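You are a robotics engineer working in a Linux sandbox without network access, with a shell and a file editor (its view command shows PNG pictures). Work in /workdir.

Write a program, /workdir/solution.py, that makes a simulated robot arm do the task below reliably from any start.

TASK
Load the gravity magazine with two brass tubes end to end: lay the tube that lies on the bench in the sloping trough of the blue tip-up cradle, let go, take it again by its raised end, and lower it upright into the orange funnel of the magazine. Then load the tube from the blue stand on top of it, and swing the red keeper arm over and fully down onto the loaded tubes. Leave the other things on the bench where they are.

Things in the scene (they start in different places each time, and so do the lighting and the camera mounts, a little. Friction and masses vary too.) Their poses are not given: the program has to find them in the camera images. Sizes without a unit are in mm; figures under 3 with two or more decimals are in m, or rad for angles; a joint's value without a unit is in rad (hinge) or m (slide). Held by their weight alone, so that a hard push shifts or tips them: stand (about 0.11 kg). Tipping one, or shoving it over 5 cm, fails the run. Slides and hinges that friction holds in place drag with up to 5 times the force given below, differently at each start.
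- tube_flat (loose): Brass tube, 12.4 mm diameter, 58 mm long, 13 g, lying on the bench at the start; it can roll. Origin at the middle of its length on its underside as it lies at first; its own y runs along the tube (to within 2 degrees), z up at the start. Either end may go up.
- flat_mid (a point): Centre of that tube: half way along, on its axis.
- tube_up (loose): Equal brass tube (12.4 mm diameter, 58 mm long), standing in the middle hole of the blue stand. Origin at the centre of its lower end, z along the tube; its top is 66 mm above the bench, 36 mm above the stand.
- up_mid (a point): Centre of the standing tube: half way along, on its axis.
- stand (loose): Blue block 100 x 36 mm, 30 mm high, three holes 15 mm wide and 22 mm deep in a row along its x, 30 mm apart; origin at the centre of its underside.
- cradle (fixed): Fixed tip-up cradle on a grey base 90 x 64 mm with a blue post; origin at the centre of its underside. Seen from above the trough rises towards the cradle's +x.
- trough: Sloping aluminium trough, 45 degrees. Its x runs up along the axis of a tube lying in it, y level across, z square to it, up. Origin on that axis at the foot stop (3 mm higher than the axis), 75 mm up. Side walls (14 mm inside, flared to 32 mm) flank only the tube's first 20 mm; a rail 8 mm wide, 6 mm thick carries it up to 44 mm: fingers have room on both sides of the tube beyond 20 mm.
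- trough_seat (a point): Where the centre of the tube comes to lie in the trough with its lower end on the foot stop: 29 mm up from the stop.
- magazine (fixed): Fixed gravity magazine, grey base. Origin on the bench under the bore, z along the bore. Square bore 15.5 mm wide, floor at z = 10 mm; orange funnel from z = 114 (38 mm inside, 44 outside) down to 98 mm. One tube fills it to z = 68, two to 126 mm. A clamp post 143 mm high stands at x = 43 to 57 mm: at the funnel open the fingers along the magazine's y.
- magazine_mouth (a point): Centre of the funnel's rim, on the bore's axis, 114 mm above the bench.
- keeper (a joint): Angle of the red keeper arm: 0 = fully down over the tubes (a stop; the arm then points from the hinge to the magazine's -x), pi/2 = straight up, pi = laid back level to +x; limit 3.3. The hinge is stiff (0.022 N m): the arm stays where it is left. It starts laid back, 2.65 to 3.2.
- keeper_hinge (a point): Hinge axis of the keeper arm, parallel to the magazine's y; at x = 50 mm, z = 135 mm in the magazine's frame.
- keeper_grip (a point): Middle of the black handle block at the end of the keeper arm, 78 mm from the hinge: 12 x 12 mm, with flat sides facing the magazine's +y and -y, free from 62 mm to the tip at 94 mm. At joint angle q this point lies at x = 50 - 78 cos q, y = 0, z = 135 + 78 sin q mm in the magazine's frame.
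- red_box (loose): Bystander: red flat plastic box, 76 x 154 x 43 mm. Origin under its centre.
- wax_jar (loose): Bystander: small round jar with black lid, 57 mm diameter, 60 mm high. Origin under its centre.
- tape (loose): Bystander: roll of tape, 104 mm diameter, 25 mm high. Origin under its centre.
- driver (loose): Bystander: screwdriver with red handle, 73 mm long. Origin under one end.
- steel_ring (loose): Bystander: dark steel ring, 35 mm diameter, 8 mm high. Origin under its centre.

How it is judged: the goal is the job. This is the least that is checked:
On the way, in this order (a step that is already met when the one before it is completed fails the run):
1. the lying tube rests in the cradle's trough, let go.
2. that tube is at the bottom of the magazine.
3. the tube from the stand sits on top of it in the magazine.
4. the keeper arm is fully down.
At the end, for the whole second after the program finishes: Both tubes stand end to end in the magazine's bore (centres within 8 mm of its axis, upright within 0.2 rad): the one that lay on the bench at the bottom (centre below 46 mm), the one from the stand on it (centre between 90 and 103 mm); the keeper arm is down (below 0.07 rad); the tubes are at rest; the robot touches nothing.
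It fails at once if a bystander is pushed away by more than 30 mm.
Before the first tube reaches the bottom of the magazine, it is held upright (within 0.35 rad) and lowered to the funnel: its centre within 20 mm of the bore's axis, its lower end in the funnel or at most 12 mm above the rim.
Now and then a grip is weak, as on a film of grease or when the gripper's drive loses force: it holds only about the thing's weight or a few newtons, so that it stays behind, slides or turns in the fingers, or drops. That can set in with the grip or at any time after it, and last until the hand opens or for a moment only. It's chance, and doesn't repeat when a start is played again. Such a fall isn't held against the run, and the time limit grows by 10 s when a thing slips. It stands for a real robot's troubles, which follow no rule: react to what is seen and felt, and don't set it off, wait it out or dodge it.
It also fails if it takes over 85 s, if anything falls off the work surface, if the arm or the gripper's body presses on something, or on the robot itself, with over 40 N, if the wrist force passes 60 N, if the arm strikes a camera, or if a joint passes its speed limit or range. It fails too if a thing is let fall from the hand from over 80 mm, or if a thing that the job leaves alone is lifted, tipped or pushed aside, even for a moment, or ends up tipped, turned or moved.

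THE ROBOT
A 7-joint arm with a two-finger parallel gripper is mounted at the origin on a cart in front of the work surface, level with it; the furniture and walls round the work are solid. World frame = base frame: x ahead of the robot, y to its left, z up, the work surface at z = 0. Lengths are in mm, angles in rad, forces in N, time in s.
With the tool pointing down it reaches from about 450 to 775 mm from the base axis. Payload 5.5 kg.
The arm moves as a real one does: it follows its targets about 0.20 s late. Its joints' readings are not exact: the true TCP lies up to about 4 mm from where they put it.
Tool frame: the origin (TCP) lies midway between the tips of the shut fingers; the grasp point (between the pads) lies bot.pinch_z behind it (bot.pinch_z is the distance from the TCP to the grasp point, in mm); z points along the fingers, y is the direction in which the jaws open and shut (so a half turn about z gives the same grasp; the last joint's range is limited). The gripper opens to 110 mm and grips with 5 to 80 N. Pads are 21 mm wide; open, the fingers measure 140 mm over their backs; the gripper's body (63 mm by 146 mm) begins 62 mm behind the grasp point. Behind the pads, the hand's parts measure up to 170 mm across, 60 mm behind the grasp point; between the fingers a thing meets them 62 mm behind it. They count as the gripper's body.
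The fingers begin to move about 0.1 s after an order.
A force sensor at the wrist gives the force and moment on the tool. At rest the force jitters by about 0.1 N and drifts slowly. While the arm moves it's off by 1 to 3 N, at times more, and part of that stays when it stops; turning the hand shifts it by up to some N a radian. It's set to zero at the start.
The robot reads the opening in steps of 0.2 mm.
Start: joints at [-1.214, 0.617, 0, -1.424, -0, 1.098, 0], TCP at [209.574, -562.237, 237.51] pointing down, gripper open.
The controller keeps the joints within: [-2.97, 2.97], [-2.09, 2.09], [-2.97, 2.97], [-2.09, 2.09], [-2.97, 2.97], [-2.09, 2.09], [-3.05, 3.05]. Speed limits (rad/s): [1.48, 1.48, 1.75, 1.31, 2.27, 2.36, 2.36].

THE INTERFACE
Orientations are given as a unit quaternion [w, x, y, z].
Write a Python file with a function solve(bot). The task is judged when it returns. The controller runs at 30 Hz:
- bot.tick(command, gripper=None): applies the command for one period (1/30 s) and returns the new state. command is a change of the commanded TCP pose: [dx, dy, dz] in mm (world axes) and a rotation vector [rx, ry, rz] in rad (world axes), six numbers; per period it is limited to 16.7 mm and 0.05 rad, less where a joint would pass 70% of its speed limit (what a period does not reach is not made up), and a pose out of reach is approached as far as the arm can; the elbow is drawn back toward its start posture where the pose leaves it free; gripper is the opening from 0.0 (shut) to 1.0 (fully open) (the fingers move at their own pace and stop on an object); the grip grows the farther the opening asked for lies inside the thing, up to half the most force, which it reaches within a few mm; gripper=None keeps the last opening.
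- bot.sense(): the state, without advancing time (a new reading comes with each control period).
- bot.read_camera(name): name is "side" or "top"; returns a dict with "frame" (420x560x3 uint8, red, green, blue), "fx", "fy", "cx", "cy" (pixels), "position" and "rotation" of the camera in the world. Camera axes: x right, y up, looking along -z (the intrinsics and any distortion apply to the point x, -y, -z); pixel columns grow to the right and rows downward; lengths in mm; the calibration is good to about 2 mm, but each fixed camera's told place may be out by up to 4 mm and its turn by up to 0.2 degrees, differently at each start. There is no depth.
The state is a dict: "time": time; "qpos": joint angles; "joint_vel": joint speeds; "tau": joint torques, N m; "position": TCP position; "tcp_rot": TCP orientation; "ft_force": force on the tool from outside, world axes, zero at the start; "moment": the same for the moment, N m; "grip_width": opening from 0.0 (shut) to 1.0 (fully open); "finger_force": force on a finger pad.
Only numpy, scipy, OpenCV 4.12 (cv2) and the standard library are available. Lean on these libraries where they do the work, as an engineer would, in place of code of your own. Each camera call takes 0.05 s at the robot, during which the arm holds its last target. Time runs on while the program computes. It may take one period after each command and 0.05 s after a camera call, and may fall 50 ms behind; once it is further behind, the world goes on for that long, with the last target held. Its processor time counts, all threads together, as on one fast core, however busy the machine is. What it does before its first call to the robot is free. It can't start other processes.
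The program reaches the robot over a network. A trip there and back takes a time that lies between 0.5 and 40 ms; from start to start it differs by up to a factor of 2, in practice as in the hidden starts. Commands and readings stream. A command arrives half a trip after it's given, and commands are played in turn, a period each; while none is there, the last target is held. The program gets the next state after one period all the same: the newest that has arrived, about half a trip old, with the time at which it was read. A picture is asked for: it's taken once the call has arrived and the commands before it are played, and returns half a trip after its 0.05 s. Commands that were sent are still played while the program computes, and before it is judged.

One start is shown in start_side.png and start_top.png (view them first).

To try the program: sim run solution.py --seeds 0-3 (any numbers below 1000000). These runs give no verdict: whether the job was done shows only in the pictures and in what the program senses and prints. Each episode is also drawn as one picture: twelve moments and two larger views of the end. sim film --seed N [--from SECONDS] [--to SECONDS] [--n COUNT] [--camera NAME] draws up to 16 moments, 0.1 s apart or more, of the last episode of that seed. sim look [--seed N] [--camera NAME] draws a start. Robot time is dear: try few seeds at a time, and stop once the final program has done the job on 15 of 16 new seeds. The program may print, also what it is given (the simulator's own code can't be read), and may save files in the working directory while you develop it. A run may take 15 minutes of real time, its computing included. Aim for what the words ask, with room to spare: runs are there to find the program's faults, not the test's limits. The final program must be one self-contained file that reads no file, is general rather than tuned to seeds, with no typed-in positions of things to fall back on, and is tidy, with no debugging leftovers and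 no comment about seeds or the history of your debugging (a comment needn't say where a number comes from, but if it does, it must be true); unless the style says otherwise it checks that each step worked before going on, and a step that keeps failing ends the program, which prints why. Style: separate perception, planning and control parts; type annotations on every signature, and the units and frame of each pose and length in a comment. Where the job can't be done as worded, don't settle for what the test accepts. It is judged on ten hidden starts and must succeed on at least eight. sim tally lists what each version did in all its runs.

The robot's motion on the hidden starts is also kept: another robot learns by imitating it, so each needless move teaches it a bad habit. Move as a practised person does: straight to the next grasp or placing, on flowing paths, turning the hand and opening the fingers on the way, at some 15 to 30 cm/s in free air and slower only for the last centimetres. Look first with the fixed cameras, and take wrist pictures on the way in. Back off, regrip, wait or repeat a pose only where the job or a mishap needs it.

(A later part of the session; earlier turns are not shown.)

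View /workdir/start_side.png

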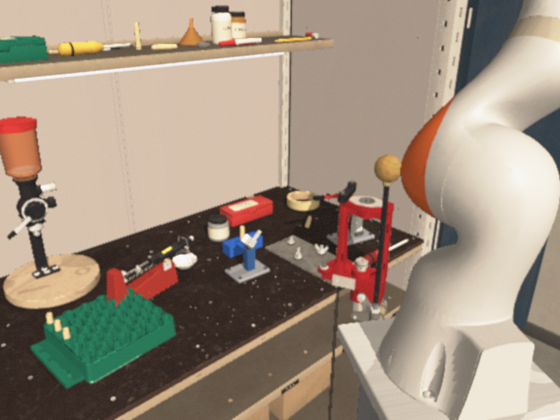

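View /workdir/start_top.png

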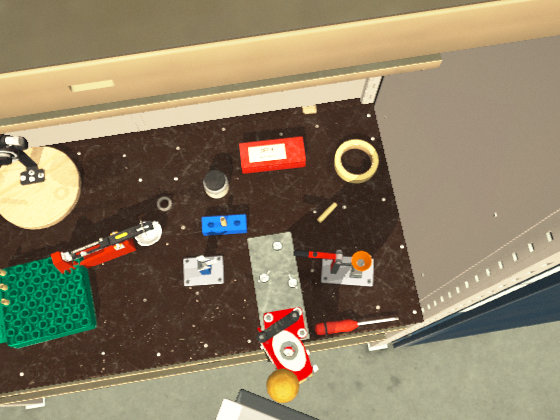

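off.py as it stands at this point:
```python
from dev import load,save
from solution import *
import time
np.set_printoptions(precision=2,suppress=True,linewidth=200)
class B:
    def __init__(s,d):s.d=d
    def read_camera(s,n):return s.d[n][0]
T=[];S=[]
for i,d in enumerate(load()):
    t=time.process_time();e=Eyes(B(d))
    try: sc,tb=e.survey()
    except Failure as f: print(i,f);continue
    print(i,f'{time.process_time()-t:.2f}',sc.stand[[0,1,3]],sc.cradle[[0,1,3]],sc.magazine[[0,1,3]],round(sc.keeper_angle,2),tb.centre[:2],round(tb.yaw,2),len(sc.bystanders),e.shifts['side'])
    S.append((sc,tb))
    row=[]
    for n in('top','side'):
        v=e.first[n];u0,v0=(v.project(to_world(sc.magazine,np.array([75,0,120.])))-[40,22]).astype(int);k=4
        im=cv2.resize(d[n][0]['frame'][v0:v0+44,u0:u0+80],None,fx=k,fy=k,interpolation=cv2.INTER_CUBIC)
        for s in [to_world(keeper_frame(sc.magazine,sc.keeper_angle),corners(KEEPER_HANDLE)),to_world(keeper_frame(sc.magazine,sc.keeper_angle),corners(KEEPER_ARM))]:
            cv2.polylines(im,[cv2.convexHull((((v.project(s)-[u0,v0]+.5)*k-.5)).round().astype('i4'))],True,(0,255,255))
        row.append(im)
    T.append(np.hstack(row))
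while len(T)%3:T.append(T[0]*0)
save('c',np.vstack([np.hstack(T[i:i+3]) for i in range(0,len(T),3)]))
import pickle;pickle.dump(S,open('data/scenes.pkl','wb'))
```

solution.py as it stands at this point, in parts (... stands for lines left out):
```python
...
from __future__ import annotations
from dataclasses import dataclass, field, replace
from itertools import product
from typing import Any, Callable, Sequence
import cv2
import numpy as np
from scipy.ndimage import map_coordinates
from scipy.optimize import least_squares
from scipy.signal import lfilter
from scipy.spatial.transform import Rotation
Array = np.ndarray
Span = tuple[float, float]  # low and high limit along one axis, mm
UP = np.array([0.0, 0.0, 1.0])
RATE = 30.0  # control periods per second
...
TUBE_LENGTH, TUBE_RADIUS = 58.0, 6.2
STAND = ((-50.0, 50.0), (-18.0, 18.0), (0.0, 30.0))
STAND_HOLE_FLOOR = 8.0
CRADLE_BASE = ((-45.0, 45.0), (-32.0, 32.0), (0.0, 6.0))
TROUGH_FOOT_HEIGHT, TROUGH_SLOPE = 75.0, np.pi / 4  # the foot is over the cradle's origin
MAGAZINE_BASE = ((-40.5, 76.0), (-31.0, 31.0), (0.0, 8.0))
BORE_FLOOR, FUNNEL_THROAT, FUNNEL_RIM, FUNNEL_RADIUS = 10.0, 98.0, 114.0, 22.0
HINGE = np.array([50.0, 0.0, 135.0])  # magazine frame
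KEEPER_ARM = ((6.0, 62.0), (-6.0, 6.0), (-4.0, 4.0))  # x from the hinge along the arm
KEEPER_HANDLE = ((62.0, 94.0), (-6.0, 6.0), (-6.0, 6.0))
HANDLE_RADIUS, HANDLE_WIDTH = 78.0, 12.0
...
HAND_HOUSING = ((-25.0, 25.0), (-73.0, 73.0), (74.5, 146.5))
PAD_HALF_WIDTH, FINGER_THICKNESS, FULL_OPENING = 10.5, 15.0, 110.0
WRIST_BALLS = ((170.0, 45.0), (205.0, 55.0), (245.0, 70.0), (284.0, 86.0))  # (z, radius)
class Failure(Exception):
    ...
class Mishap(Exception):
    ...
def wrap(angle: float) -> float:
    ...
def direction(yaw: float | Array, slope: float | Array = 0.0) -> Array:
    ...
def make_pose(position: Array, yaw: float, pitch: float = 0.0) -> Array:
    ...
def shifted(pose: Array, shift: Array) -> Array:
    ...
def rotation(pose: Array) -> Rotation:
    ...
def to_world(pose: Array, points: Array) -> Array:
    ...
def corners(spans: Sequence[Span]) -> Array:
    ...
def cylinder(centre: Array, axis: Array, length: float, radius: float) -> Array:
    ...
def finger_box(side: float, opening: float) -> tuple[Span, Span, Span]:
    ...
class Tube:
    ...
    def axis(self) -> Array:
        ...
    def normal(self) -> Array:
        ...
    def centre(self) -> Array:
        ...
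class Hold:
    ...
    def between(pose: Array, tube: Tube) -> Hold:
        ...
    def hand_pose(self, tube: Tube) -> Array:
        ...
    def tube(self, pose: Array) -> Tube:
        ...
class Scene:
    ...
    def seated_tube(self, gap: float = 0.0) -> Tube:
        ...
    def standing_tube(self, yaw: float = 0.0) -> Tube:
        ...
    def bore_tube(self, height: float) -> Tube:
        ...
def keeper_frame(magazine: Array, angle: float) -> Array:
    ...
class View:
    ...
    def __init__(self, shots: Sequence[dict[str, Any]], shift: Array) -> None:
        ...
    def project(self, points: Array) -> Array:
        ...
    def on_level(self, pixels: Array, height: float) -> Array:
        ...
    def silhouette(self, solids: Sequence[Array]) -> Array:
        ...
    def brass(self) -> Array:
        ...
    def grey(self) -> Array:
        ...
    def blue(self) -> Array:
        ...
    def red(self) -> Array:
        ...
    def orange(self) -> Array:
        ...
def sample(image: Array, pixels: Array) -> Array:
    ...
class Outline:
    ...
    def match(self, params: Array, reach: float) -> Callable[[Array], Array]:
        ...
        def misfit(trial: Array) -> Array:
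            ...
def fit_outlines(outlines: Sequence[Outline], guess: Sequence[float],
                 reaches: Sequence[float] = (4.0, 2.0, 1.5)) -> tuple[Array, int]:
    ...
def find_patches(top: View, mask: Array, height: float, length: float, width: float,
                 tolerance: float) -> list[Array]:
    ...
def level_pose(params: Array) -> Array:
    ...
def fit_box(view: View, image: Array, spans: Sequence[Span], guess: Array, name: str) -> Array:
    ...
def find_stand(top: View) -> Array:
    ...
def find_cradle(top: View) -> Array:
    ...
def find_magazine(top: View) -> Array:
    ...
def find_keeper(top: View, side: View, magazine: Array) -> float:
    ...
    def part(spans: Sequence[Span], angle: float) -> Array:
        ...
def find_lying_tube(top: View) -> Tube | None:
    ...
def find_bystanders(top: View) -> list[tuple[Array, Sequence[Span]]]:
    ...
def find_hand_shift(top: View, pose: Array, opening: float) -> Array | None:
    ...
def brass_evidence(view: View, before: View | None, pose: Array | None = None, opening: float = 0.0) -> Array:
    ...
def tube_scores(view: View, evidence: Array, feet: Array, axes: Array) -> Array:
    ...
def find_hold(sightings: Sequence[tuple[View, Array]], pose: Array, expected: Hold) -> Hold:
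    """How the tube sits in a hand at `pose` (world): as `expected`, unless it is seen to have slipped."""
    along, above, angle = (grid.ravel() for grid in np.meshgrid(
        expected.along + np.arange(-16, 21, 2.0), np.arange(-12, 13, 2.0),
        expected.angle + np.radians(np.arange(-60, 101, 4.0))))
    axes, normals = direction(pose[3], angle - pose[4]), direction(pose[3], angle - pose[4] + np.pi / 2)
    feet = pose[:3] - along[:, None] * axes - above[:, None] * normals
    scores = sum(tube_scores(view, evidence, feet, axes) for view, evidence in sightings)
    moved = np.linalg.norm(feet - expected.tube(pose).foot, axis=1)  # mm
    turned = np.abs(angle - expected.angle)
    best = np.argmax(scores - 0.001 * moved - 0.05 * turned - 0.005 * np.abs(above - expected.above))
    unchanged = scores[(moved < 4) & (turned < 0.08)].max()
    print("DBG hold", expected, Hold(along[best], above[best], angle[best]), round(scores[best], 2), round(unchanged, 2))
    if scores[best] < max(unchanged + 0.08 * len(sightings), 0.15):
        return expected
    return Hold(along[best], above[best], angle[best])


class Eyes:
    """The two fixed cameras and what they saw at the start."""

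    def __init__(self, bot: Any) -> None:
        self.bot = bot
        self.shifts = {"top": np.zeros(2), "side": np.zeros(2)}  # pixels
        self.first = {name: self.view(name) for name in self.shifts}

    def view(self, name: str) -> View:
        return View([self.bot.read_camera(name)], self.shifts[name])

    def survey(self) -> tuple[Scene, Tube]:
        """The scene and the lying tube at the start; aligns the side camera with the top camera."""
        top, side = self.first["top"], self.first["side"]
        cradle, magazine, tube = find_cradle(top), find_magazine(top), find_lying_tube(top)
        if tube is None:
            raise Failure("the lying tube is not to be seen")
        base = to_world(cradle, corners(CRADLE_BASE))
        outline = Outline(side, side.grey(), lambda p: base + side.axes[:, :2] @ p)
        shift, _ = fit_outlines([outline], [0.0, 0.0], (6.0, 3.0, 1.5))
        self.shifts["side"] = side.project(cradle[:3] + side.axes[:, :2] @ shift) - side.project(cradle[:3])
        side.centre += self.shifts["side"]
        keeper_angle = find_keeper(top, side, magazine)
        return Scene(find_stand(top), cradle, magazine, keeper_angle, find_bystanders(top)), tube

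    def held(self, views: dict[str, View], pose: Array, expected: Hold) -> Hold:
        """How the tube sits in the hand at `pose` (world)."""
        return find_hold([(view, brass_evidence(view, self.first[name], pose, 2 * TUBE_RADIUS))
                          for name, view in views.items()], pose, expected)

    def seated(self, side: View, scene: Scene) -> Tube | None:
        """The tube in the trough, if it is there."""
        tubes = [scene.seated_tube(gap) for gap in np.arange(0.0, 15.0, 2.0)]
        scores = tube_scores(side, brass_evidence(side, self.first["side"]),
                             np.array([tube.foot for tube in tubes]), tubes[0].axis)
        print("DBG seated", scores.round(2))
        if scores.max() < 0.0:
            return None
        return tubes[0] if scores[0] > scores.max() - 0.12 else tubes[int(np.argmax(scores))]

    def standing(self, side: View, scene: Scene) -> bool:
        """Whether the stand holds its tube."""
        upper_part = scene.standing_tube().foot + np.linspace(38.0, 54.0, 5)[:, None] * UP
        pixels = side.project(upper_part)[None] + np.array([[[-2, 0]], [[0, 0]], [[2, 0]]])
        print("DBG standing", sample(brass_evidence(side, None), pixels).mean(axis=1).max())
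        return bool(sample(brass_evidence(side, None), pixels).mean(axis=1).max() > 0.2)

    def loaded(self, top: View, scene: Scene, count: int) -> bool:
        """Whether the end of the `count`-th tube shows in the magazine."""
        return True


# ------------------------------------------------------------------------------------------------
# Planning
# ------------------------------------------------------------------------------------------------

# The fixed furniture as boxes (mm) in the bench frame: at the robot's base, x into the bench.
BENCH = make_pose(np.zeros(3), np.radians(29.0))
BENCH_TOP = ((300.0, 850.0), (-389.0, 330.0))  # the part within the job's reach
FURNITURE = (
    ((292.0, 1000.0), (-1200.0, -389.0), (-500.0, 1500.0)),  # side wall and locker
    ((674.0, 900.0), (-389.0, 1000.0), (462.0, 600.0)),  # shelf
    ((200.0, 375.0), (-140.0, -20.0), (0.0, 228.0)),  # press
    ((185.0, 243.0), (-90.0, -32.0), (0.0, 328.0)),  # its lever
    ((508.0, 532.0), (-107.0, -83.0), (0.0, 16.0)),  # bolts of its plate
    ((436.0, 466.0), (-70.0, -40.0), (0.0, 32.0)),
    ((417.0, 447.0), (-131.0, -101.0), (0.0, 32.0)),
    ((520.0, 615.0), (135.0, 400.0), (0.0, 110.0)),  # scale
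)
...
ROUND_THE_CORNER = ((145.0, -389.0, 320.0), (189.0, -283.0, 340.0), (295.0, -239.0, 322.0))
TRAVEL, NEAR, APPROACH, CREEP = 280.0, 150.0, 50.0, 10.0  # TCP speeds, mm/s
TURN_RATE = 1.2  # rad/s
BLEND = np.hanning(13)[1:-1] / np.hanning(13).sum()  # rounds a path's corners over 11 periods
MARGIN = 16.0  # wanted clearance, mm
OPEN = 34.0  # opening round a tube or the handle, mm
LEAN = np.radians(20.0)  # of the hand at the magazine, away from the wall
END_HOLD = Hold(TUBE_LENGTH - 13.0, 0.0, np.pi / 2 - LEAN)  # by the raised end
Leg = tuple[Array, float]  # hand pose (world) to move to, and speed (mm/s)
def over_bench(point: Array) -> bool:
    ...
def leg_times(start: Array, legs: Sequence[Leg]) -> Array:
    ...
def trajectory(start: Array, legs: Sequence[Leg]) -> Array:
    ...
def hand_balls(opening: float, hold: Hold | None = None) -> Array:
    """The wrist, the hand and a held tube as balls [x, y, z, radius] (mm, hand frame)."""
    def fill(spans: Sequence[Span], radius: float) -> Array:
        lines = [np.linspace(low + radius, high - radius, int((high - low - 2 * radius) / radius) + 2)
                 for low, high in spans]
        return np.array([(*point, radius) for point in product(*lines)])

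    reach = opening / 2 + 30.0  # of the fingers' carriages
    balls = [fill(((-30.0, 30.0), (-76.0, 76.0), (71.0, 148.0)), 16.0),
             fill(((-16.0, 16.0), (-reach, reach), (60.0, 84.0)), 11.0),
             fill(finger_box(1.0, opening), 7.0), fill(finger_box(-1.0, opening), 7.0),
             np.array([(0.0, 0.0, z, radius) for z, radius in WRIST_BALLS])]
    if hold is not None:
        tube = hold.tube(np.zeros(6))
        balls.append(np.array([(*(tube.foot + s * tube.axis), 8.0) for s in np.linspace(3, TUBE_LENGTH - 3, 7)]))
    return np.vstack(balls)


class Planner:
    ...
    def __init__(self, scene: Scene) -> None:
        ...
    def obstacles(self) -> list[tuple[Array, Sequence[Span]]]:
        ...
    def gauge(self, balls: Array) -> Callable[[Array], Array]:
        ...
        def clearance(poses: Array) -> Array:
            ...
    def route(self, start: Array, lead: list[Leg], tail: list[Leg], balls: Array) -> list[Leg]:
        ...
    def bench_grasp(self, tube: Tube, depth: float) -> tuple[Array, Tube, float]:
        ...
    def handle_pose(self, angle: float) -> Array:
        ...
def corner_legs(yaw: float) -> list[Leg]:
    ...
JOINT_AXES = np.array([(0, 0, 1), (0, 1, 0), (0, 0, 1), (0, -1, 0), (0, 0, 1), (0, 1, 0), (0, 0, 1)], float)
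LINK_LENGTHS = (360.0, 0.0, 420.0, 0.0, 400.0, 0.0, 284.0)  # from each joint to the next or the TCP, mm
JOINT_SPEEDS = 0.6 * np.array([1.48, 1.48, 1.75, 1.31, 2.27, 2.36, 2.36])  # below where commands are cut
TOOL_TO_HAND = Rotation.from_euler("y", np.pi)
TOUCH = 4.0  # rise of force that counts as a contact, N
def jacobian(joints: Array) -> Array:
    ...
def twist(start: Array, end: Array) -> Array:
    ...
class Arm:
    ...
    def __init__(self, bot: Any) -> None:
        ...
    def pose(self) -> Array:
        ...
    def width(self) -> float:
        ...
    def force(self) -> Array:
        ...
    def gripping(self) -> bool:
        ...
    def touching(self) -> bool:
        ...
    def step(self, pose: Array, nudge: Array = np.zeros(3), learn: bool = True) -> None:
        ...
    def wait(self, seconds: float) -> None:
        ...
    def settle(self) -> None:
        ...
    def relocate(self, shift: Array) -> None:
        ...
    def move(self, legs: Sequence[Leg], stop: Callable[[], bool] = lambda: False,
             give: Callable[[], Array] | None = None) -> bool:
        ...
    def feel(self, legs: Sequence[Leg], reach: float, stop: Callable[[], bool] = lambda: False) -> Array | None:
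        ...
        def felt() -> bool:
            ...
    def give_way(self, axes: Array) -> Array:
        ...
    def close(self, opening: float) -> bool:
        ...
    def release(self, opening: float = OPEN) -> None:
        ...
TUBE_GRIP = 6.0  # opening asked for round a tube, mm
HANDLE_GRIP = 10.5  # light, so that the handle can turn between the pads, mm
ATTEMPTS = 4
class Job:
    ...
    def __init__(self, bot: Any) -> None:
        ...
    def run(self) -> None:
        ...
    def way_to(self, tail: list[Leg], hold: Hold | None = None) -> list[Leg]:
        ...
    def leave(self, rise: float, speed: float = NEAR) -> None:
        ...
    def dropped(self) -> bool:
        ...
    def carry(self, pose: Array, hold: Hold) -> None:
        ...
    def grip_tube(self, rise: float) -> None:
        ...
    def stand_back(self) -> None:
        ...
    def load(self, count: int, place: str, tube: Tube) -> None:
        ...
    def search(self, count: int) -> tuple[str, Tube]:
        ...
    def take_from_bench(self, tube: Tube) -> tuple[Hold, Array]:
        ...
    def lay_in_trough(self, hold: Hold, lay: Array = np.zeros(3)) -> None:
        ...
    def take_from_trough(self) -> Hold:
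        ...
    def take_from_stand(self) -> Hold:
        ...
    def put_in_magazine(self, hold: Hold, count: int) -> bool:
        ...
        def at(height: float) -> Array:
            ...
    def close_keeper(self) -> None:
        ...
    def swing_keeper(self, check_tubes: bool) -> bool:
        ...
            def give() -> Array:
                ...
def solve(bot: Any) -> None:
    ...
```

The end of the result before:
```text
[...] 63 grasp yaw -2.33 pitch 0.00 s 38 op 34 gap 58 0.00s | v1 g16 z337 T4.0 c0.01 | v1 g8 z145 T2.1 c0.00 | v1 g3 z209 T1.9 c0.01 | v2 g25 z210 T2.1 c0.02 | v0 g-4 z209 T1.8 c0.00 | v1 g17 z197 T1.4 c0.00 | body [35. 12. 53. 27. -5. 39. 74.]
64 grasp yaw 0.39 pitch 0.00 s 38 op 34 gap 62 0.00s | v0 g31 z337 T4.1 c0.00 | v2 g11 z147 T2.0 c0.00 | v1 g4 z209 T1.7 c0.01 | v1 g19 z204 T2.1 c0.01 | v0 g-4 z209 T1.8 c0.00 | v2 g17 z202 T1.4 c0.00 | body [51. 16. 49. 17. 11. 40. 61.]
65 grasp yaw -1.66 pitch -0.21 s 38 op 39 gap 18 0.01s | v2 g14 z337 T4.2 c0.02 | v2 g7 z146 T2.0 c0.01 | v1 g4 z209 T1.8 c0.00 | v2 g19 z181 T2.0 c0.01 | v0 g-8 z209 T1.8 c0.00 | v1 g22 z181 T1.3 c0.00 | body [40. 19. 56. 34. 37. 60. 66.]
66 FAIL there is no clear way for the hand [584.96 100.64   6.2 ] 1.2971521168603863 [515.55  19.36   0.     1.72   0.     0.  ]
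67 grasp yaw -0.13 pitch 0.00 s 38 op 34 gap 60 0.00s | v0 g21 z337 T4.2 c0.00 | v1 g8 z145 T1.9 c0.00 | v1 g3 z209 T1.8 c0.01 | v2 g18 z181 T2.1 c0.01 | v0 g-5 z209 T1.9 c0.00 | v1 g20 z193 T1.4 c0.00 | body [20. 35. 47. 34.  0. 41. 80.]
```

```bash
cd /workdir; python3 - <<'E'
s=open('solution.py').read()
s=s.replace("""    ((200.0, 375.0), (-140.0, -20.0), (0.0, 228.0)),  # press
""","""    ((200.0, 348.0), (-135.0, -22.0), (0.0, 228.0)),  # press
    ((200.0, 378.0), (-140.0, -20.0), (0.0, 70.0)),  # its foot
""")
s=s.replace("((-30.0, 30.0), (-76.0, 76.0), (71.0, 148.0)), 16.0)","((-29.0, 29.0), (-76.0, 76.0), (71.0, 149.0)), 13.0)")
open('solution.py','w').write(s)
E
cat > mc2.py <<'E'
from solution import *
import pickle
np.set_printoptions(precision=2,suppress=True,linewidth=200)
S=pickle.load(open('data/scenes.pkl','rb'))
rng=np.random.default_rng(0)
for _ in range(120):
    a,b,c=[S[i] for i in rng.integers(28,size=3)]
    y=rng.uniform(.76,2.88);S.append((replace(a[0],magazine=b[0].magazine,keeper_angle=rng.uniform(2.65,3.2)),Tube(c[1].centre-29*direction(y),y,0)))
print(len(hand_balls(34)))
for i,(sc,tb) in enumerate(S):
    P=Planner(sc);G=P.gauge(hand_balls(34));res=[]
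    def best(pitches,skews,rolls,flips=(0,np.pi)):
        o=[]
        for fl,p,sk,al,r in product(flips,pitches,skews,(31,38,46),rolls):
            m=tb.centre+(al-29)*direction(tb.yaw+fl);pose=np.r_[m-3*UP,wrap(tb.yaw+fl+np.radians(sk)),np.radians(p),np.radians(r)]
            o.append((round(float(G(np.array([shifted(pose,k*UP) for k in(0,25,55,80)])).min())),round(pose[3],1).item(),p,sk,al,r))
        return max(o)
    b0=best([0],[0],[0])
    if b0[0]<14: print(i,(rotation(sc.magazine).inv().apply(tb.centre-sc.magazine[:3])[:2]).round(),round(np.degrees(wrap(tb.yaw-sc.magazine[3]))),'plain',b0,'all',best([-24,-12,0,12,24],[-30,-15,0,15,30],[0]),'skew45',best([-12,0,12],[-45,45],[0]),'roll',best([-12,0,12],[-30,0,30],[-8,8]))
E
OMP_NUM_THREADS=1 python3 mc2.py
```

```text
420
5 [ 53. -84.] 48 plain (7, -0.6, 0, 0, 46, 0) all (32, 3.1, -12, 30, 31, 0) skew45 (42, 0.2, 0, 45, 46, 0) roll (35, -0.1, 0, 30, 46, -8)
8 [ 99. -75.] 51 plain (3, -0.5, 0, 0, 46, 0) all (34, 0.0, 24, 30, 38, 0) skew45 (40, 0.3, 0, 45, 46, 0) roll (36, 0.0, 12, 30, 38, 8)
9 [ 19. -86.] -18 plain (-9, 1.5, 0, 0, 46, 0) all (36, 1.0, 24, -30, 46, 0) skew45 (38, 0.7, 12, -45, 46, 0) roll (34, 1.0, 12, -30, 46, 8)
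11 [  23. -109.] -2 plain (11, 2.0, 0, 0, 46, 0) all (42, 1.5, 24, -30, 46, 0) skew45 (37, 1.2, 12, -45, 31, 0) roll (31, 2.5, -12, 30, 46, 8)
21 [ 51. -76.] -31 plain (4, 1.2, 0, 0, 46, 0) all (33, 0.7, 24, -30, 46, 0) skew45 (32, 0.4, 12, -45, 31, 0) roll (31, 0.7, 12, -30, 46, -8)
22 [  73. -101.] 28 plain (11, -0.9, 0, 0, 46, 0) all (33, 2.8, -12, 30, 31, 0) skew45 (40, -0.1, 0, 45, 46, 0) roll (32, -0.4, 0, 30, 46, -8)
31 [ 67. -92.] 42 plain (11, -0.6, 0, 0, 46, 0) all (39, -0.0, 12, 30, 31, 0) skew45 (48, 0.2, 0, 45, 46, 0) roll (37, -0.0, 0, 30, 46, -8)
33 [100. -81.] -3 plain (-1, 1.7, 0, 0, 46, 0) all (33, 1.1, 24, -30, 46, 0) skew45 (28, 0.9, 12, -45, 46, 0) roll (24, 1.1, 12, -30, 46, 8)
38 [ 87. -78.] 51 plain (3, -0.5, 0, 0, 46, 0) all (34, 0.0, 24, 30, 38, 0) skew45 (39, 0.3, 0, 45, 46, 0) roll (32, 0.0, 12, 30, 31, 8)
40 [ 75. -82.] -15 plain (2, 1.6, 0, 0, 46, 0) all (35, 1.1, 24, -30, 46, 0) skew45 (35, 0.8, 12, -45, 38, 0) roll (31, 1.1, 12, -30, 38, 8)
41 [  53. -107.] 17 plain (12, -1.1, 0, 0, 46, 0) all (33, -0.5, 12, 30, 38, 0) skew45 (33, -0.3, 0, 45, 46, 0) roll (29, -0.5, 0, 30, 46, -8)
45 [ 61. -82.] -31 plain (10, 1.2, 0, 0, 46, 0) all (33, 0.9, 24, -15, 46, 0) skew45 (39, 0.4, 0, -45, 46, 0) roll (34, 0.7, 0, -30, 46, 8)
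47 [ 84. -91.] -12 plain (10, 1.5, 0, 0, 46, 0) all (33, 1.0, 24, -30, 46, 0) skew45 (28, 0.7, 0, -45, 46, 0) roll (27, 1.0, 0, -30, 46, 8)
48 [ 43. -96.] -2 plain (-2, 1.7, 0, 0, 46, 0) all (35, 1.2, 24, -30, 46, 0) skew45 (35, 0.9, 12, -45, 31, 0) roll (29, 1.2, 12, -30, 31, 8)
49 [ 83. -88.] -4 plain (6, 1.7, 0, 0, 46, 0) all (28, 1.1, 24, -30, 38, 0) skew45 (26, -2.3, -12, -45, 46, 0) roll (22, 2.2, -12, 30, 46, 8)
53 [ 65. -76.] 33 plain (-12, -0.8, 0, 0, 46, 0) all (23, -0.3, 12, 30, 46, 0) skew45 (32, -0.1, 12, 45, 38, 0) roll (26, -0.3, 12, 30, 38, -8)
54 [ 56. -91.] 32 plain (3, -0.6, 0, 0, 46, 0) all (38, 3.1, -24, 30, 31, 0) skew45 (40, -2.9, -12, 45, 31, 0) roll (34, 3.1, -12, 30, 31, 8)
59 [ 53. -94.] 18 plain (0, -1.1, 0, 0, 46, 0) all (19, -0.6, 12, 30, 31, 0) skew45 (33, -0.3, 12, 45, 31, 0) roll (29, -0.6, 12, 30, 38, -8)
65 [ 72. -97.] 11 plain (7, 1.9, 0, 0, 46, 0) all (28, -1.7, -24, -30, 46, 0) skew45 (30, -0.4, 12, 45, 46, 0) roll (28, -0.7, 12, 30, 46, -8)
66 [ 70. -81.] -5 plain (-1, 1.6, 0, 0, 46, 0) all (23, 1.1, 24, -30, 46, 0) skew45 (24, 0.8, 12, -45, 46, 0) roll (24, 1.1, 12, -30, 46, 8)
69 [ 72. -84.] 54 plain (13, -0.5, 0, 0, 46, 0) all (41, 0.1, 0, 30, 46, 0) skew45 (43, 0.3, 0, 45, 46, 0) roll (42, 0.1, 0, 30, 46, -8)
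82 [  60. -102.] 2 plain (10, 1.9, 0, 0, 46, 0) all (37, -1.8, -24, -30, 46, 0) skew45 (35, -2.1, -12, -45, 46, 0) roll (30, 1.4, 0, -30, 46, 8)
86 [ 36. -89.] 18 plain (-6, -1.1, 0, 0, 46, 0) all (12, 2.6, -12, 30, 31, 0) skew45 (24, 2.8, -12, 45, 31, 0) roll (23, -0.6, 12, 30, 38, -8)
93 [  23. -100.] -21 plain (6, 1.4, 0, 0, 46, 0) all (35, 1.2, 24, -15, 31, 0) skew45 (46, 0.6, 0, -45, 46, 0) roll (37, 0.9, 12, -30, 38, -8)
94 [  28. -104.] 22 plain (11, -0.7, 0, 0, 46, 0) all (33, -0.2, 12, 30, 31, 0) skew45 (39, 0.1, 0, 45, 46, 0) roll (32, -0.2, 0, 30, 46, -8)
99 [ 32. -87.] -9 plain (-10, 1.6, 0, 0, 46, 0) all (32, 1.0, 24, -30, 46, 0) skew45 (33, 0.8, 12, -45, 31, 0) roll (27, 1.0, 12, -30, 38, 8)
104 [ 61. -95.] -6 plain (8, 1.6, 0, 0, 46, 0) all (34, 1.1, 24, -30, 31, 0) skew45 (29, -2.3, -12, -45, 46, 0) roll (27, 1.1, 0, -30, 46, 8)
109 [ 40. -93.] 20 plain (-1, -0.9, 0, 0, 46, 0) all (27, 2.8, -24, 30, 46, 0) skew45 (40, -0.1, 12, 45, 46, 0) roll (34, -0.4, 12, 30, 46, -8)
113 [ 83. -88.] 43 plain (7, -0.6, 0, 0, 46, 0) all (32, 3.0, -24, 30, 38, 0) skew45 (46, 0.2, 0, 45, 46, 0) roll (34, -0.1, 0, 30, 46, -8)
119 [ 56. -91.] -4 plain (1, 2.0, 0, 0, 46, 0) all (33, 1.4, 24, -30, 46, 0) skew45 (34, 1.2, 12, -45, 46, 0) roll (34, 1.4, 12, -30, 46, 8)
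123 [ 57. -73.] -35 plain (3, 1.1, 0, 0, 46, 0) all (33, 0.6, 24, -30, 46, 0) skew45 (31, 0.3, 12, -45, 38, 0) roll (32, 0.6, 12, -30, 46, -8)
124 [ 68. -75.] -29 plain (2, 1.2, 0, 0, 46, 0) all (33, 1.0, 24, -15, 46, 0) skew45 (33, 0.4, 12, -45, 31, 0) roll (31, 0.7, 12, -30, 38, 8)
125 [  22. -100.] 15 plain (4, -0.9, 0, 0, 46, 0) all (29, -0.3, 12, 30, 46, 0) skew45 (39, -0.1, 12, 45, 46, 0) roll (32, -0.3, 12, 30, 38, -8)
131 [ 88. -90.] 0 plain (8, 1.8, 0, 0, 46, 0) all (27, 1.2, 24, -30, 38, 0) skew45 (28, -2.2, -12, -45, 46, 0) roll (25, 2.3, -12, 30, 46, 8)
134 [  -6. -105.] 19 plain (12, -0.8, 0, 0, 46, 0) all (38, -0.3, 0, 30, 46, 0) skew45 (51, -0.0, 0, 45, 46, 0) roll (39, -0.3, 0, 30, 46, -8)
139 [ 73. -89.] 46 plain (11, -0.6, 0, 0, 46, 0) all (35, -0.1, 0, 30, 46, 0) skew45 (46, 0.2, 0, 45, 46, 0) roll (38, -0.1, 0, 30, 46, -8)
140 [ 51. -92.] 45 plain (12, -0.6, 0, 0, 46, 0) all (37, -0.4, 12, 15, 46, 0) skew45 (49, 0.1, 0, 45, 46, 0) roll (40, -0.1, 0, 30, 46, -8)
143 [ 72. -69.] -16 plain (-10, 1.4, 0, 0, 46, 0) all (26, 0.9, 24, -30, 46, 0) skew45 (27, 0.7, 12, -45, 46, 0) roll (23, 0.9, 12, -30, 46, 8)
145 [ 84. -91.] 31 plain (5, -0.9, 0, 0, 38, 0) all (32, 2.8, -24, 30, 46, 0) skew45 (34, -0.1, 0, 45, 46, 0) roll (26, -0.3, 0, 30, 46, -8)
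```

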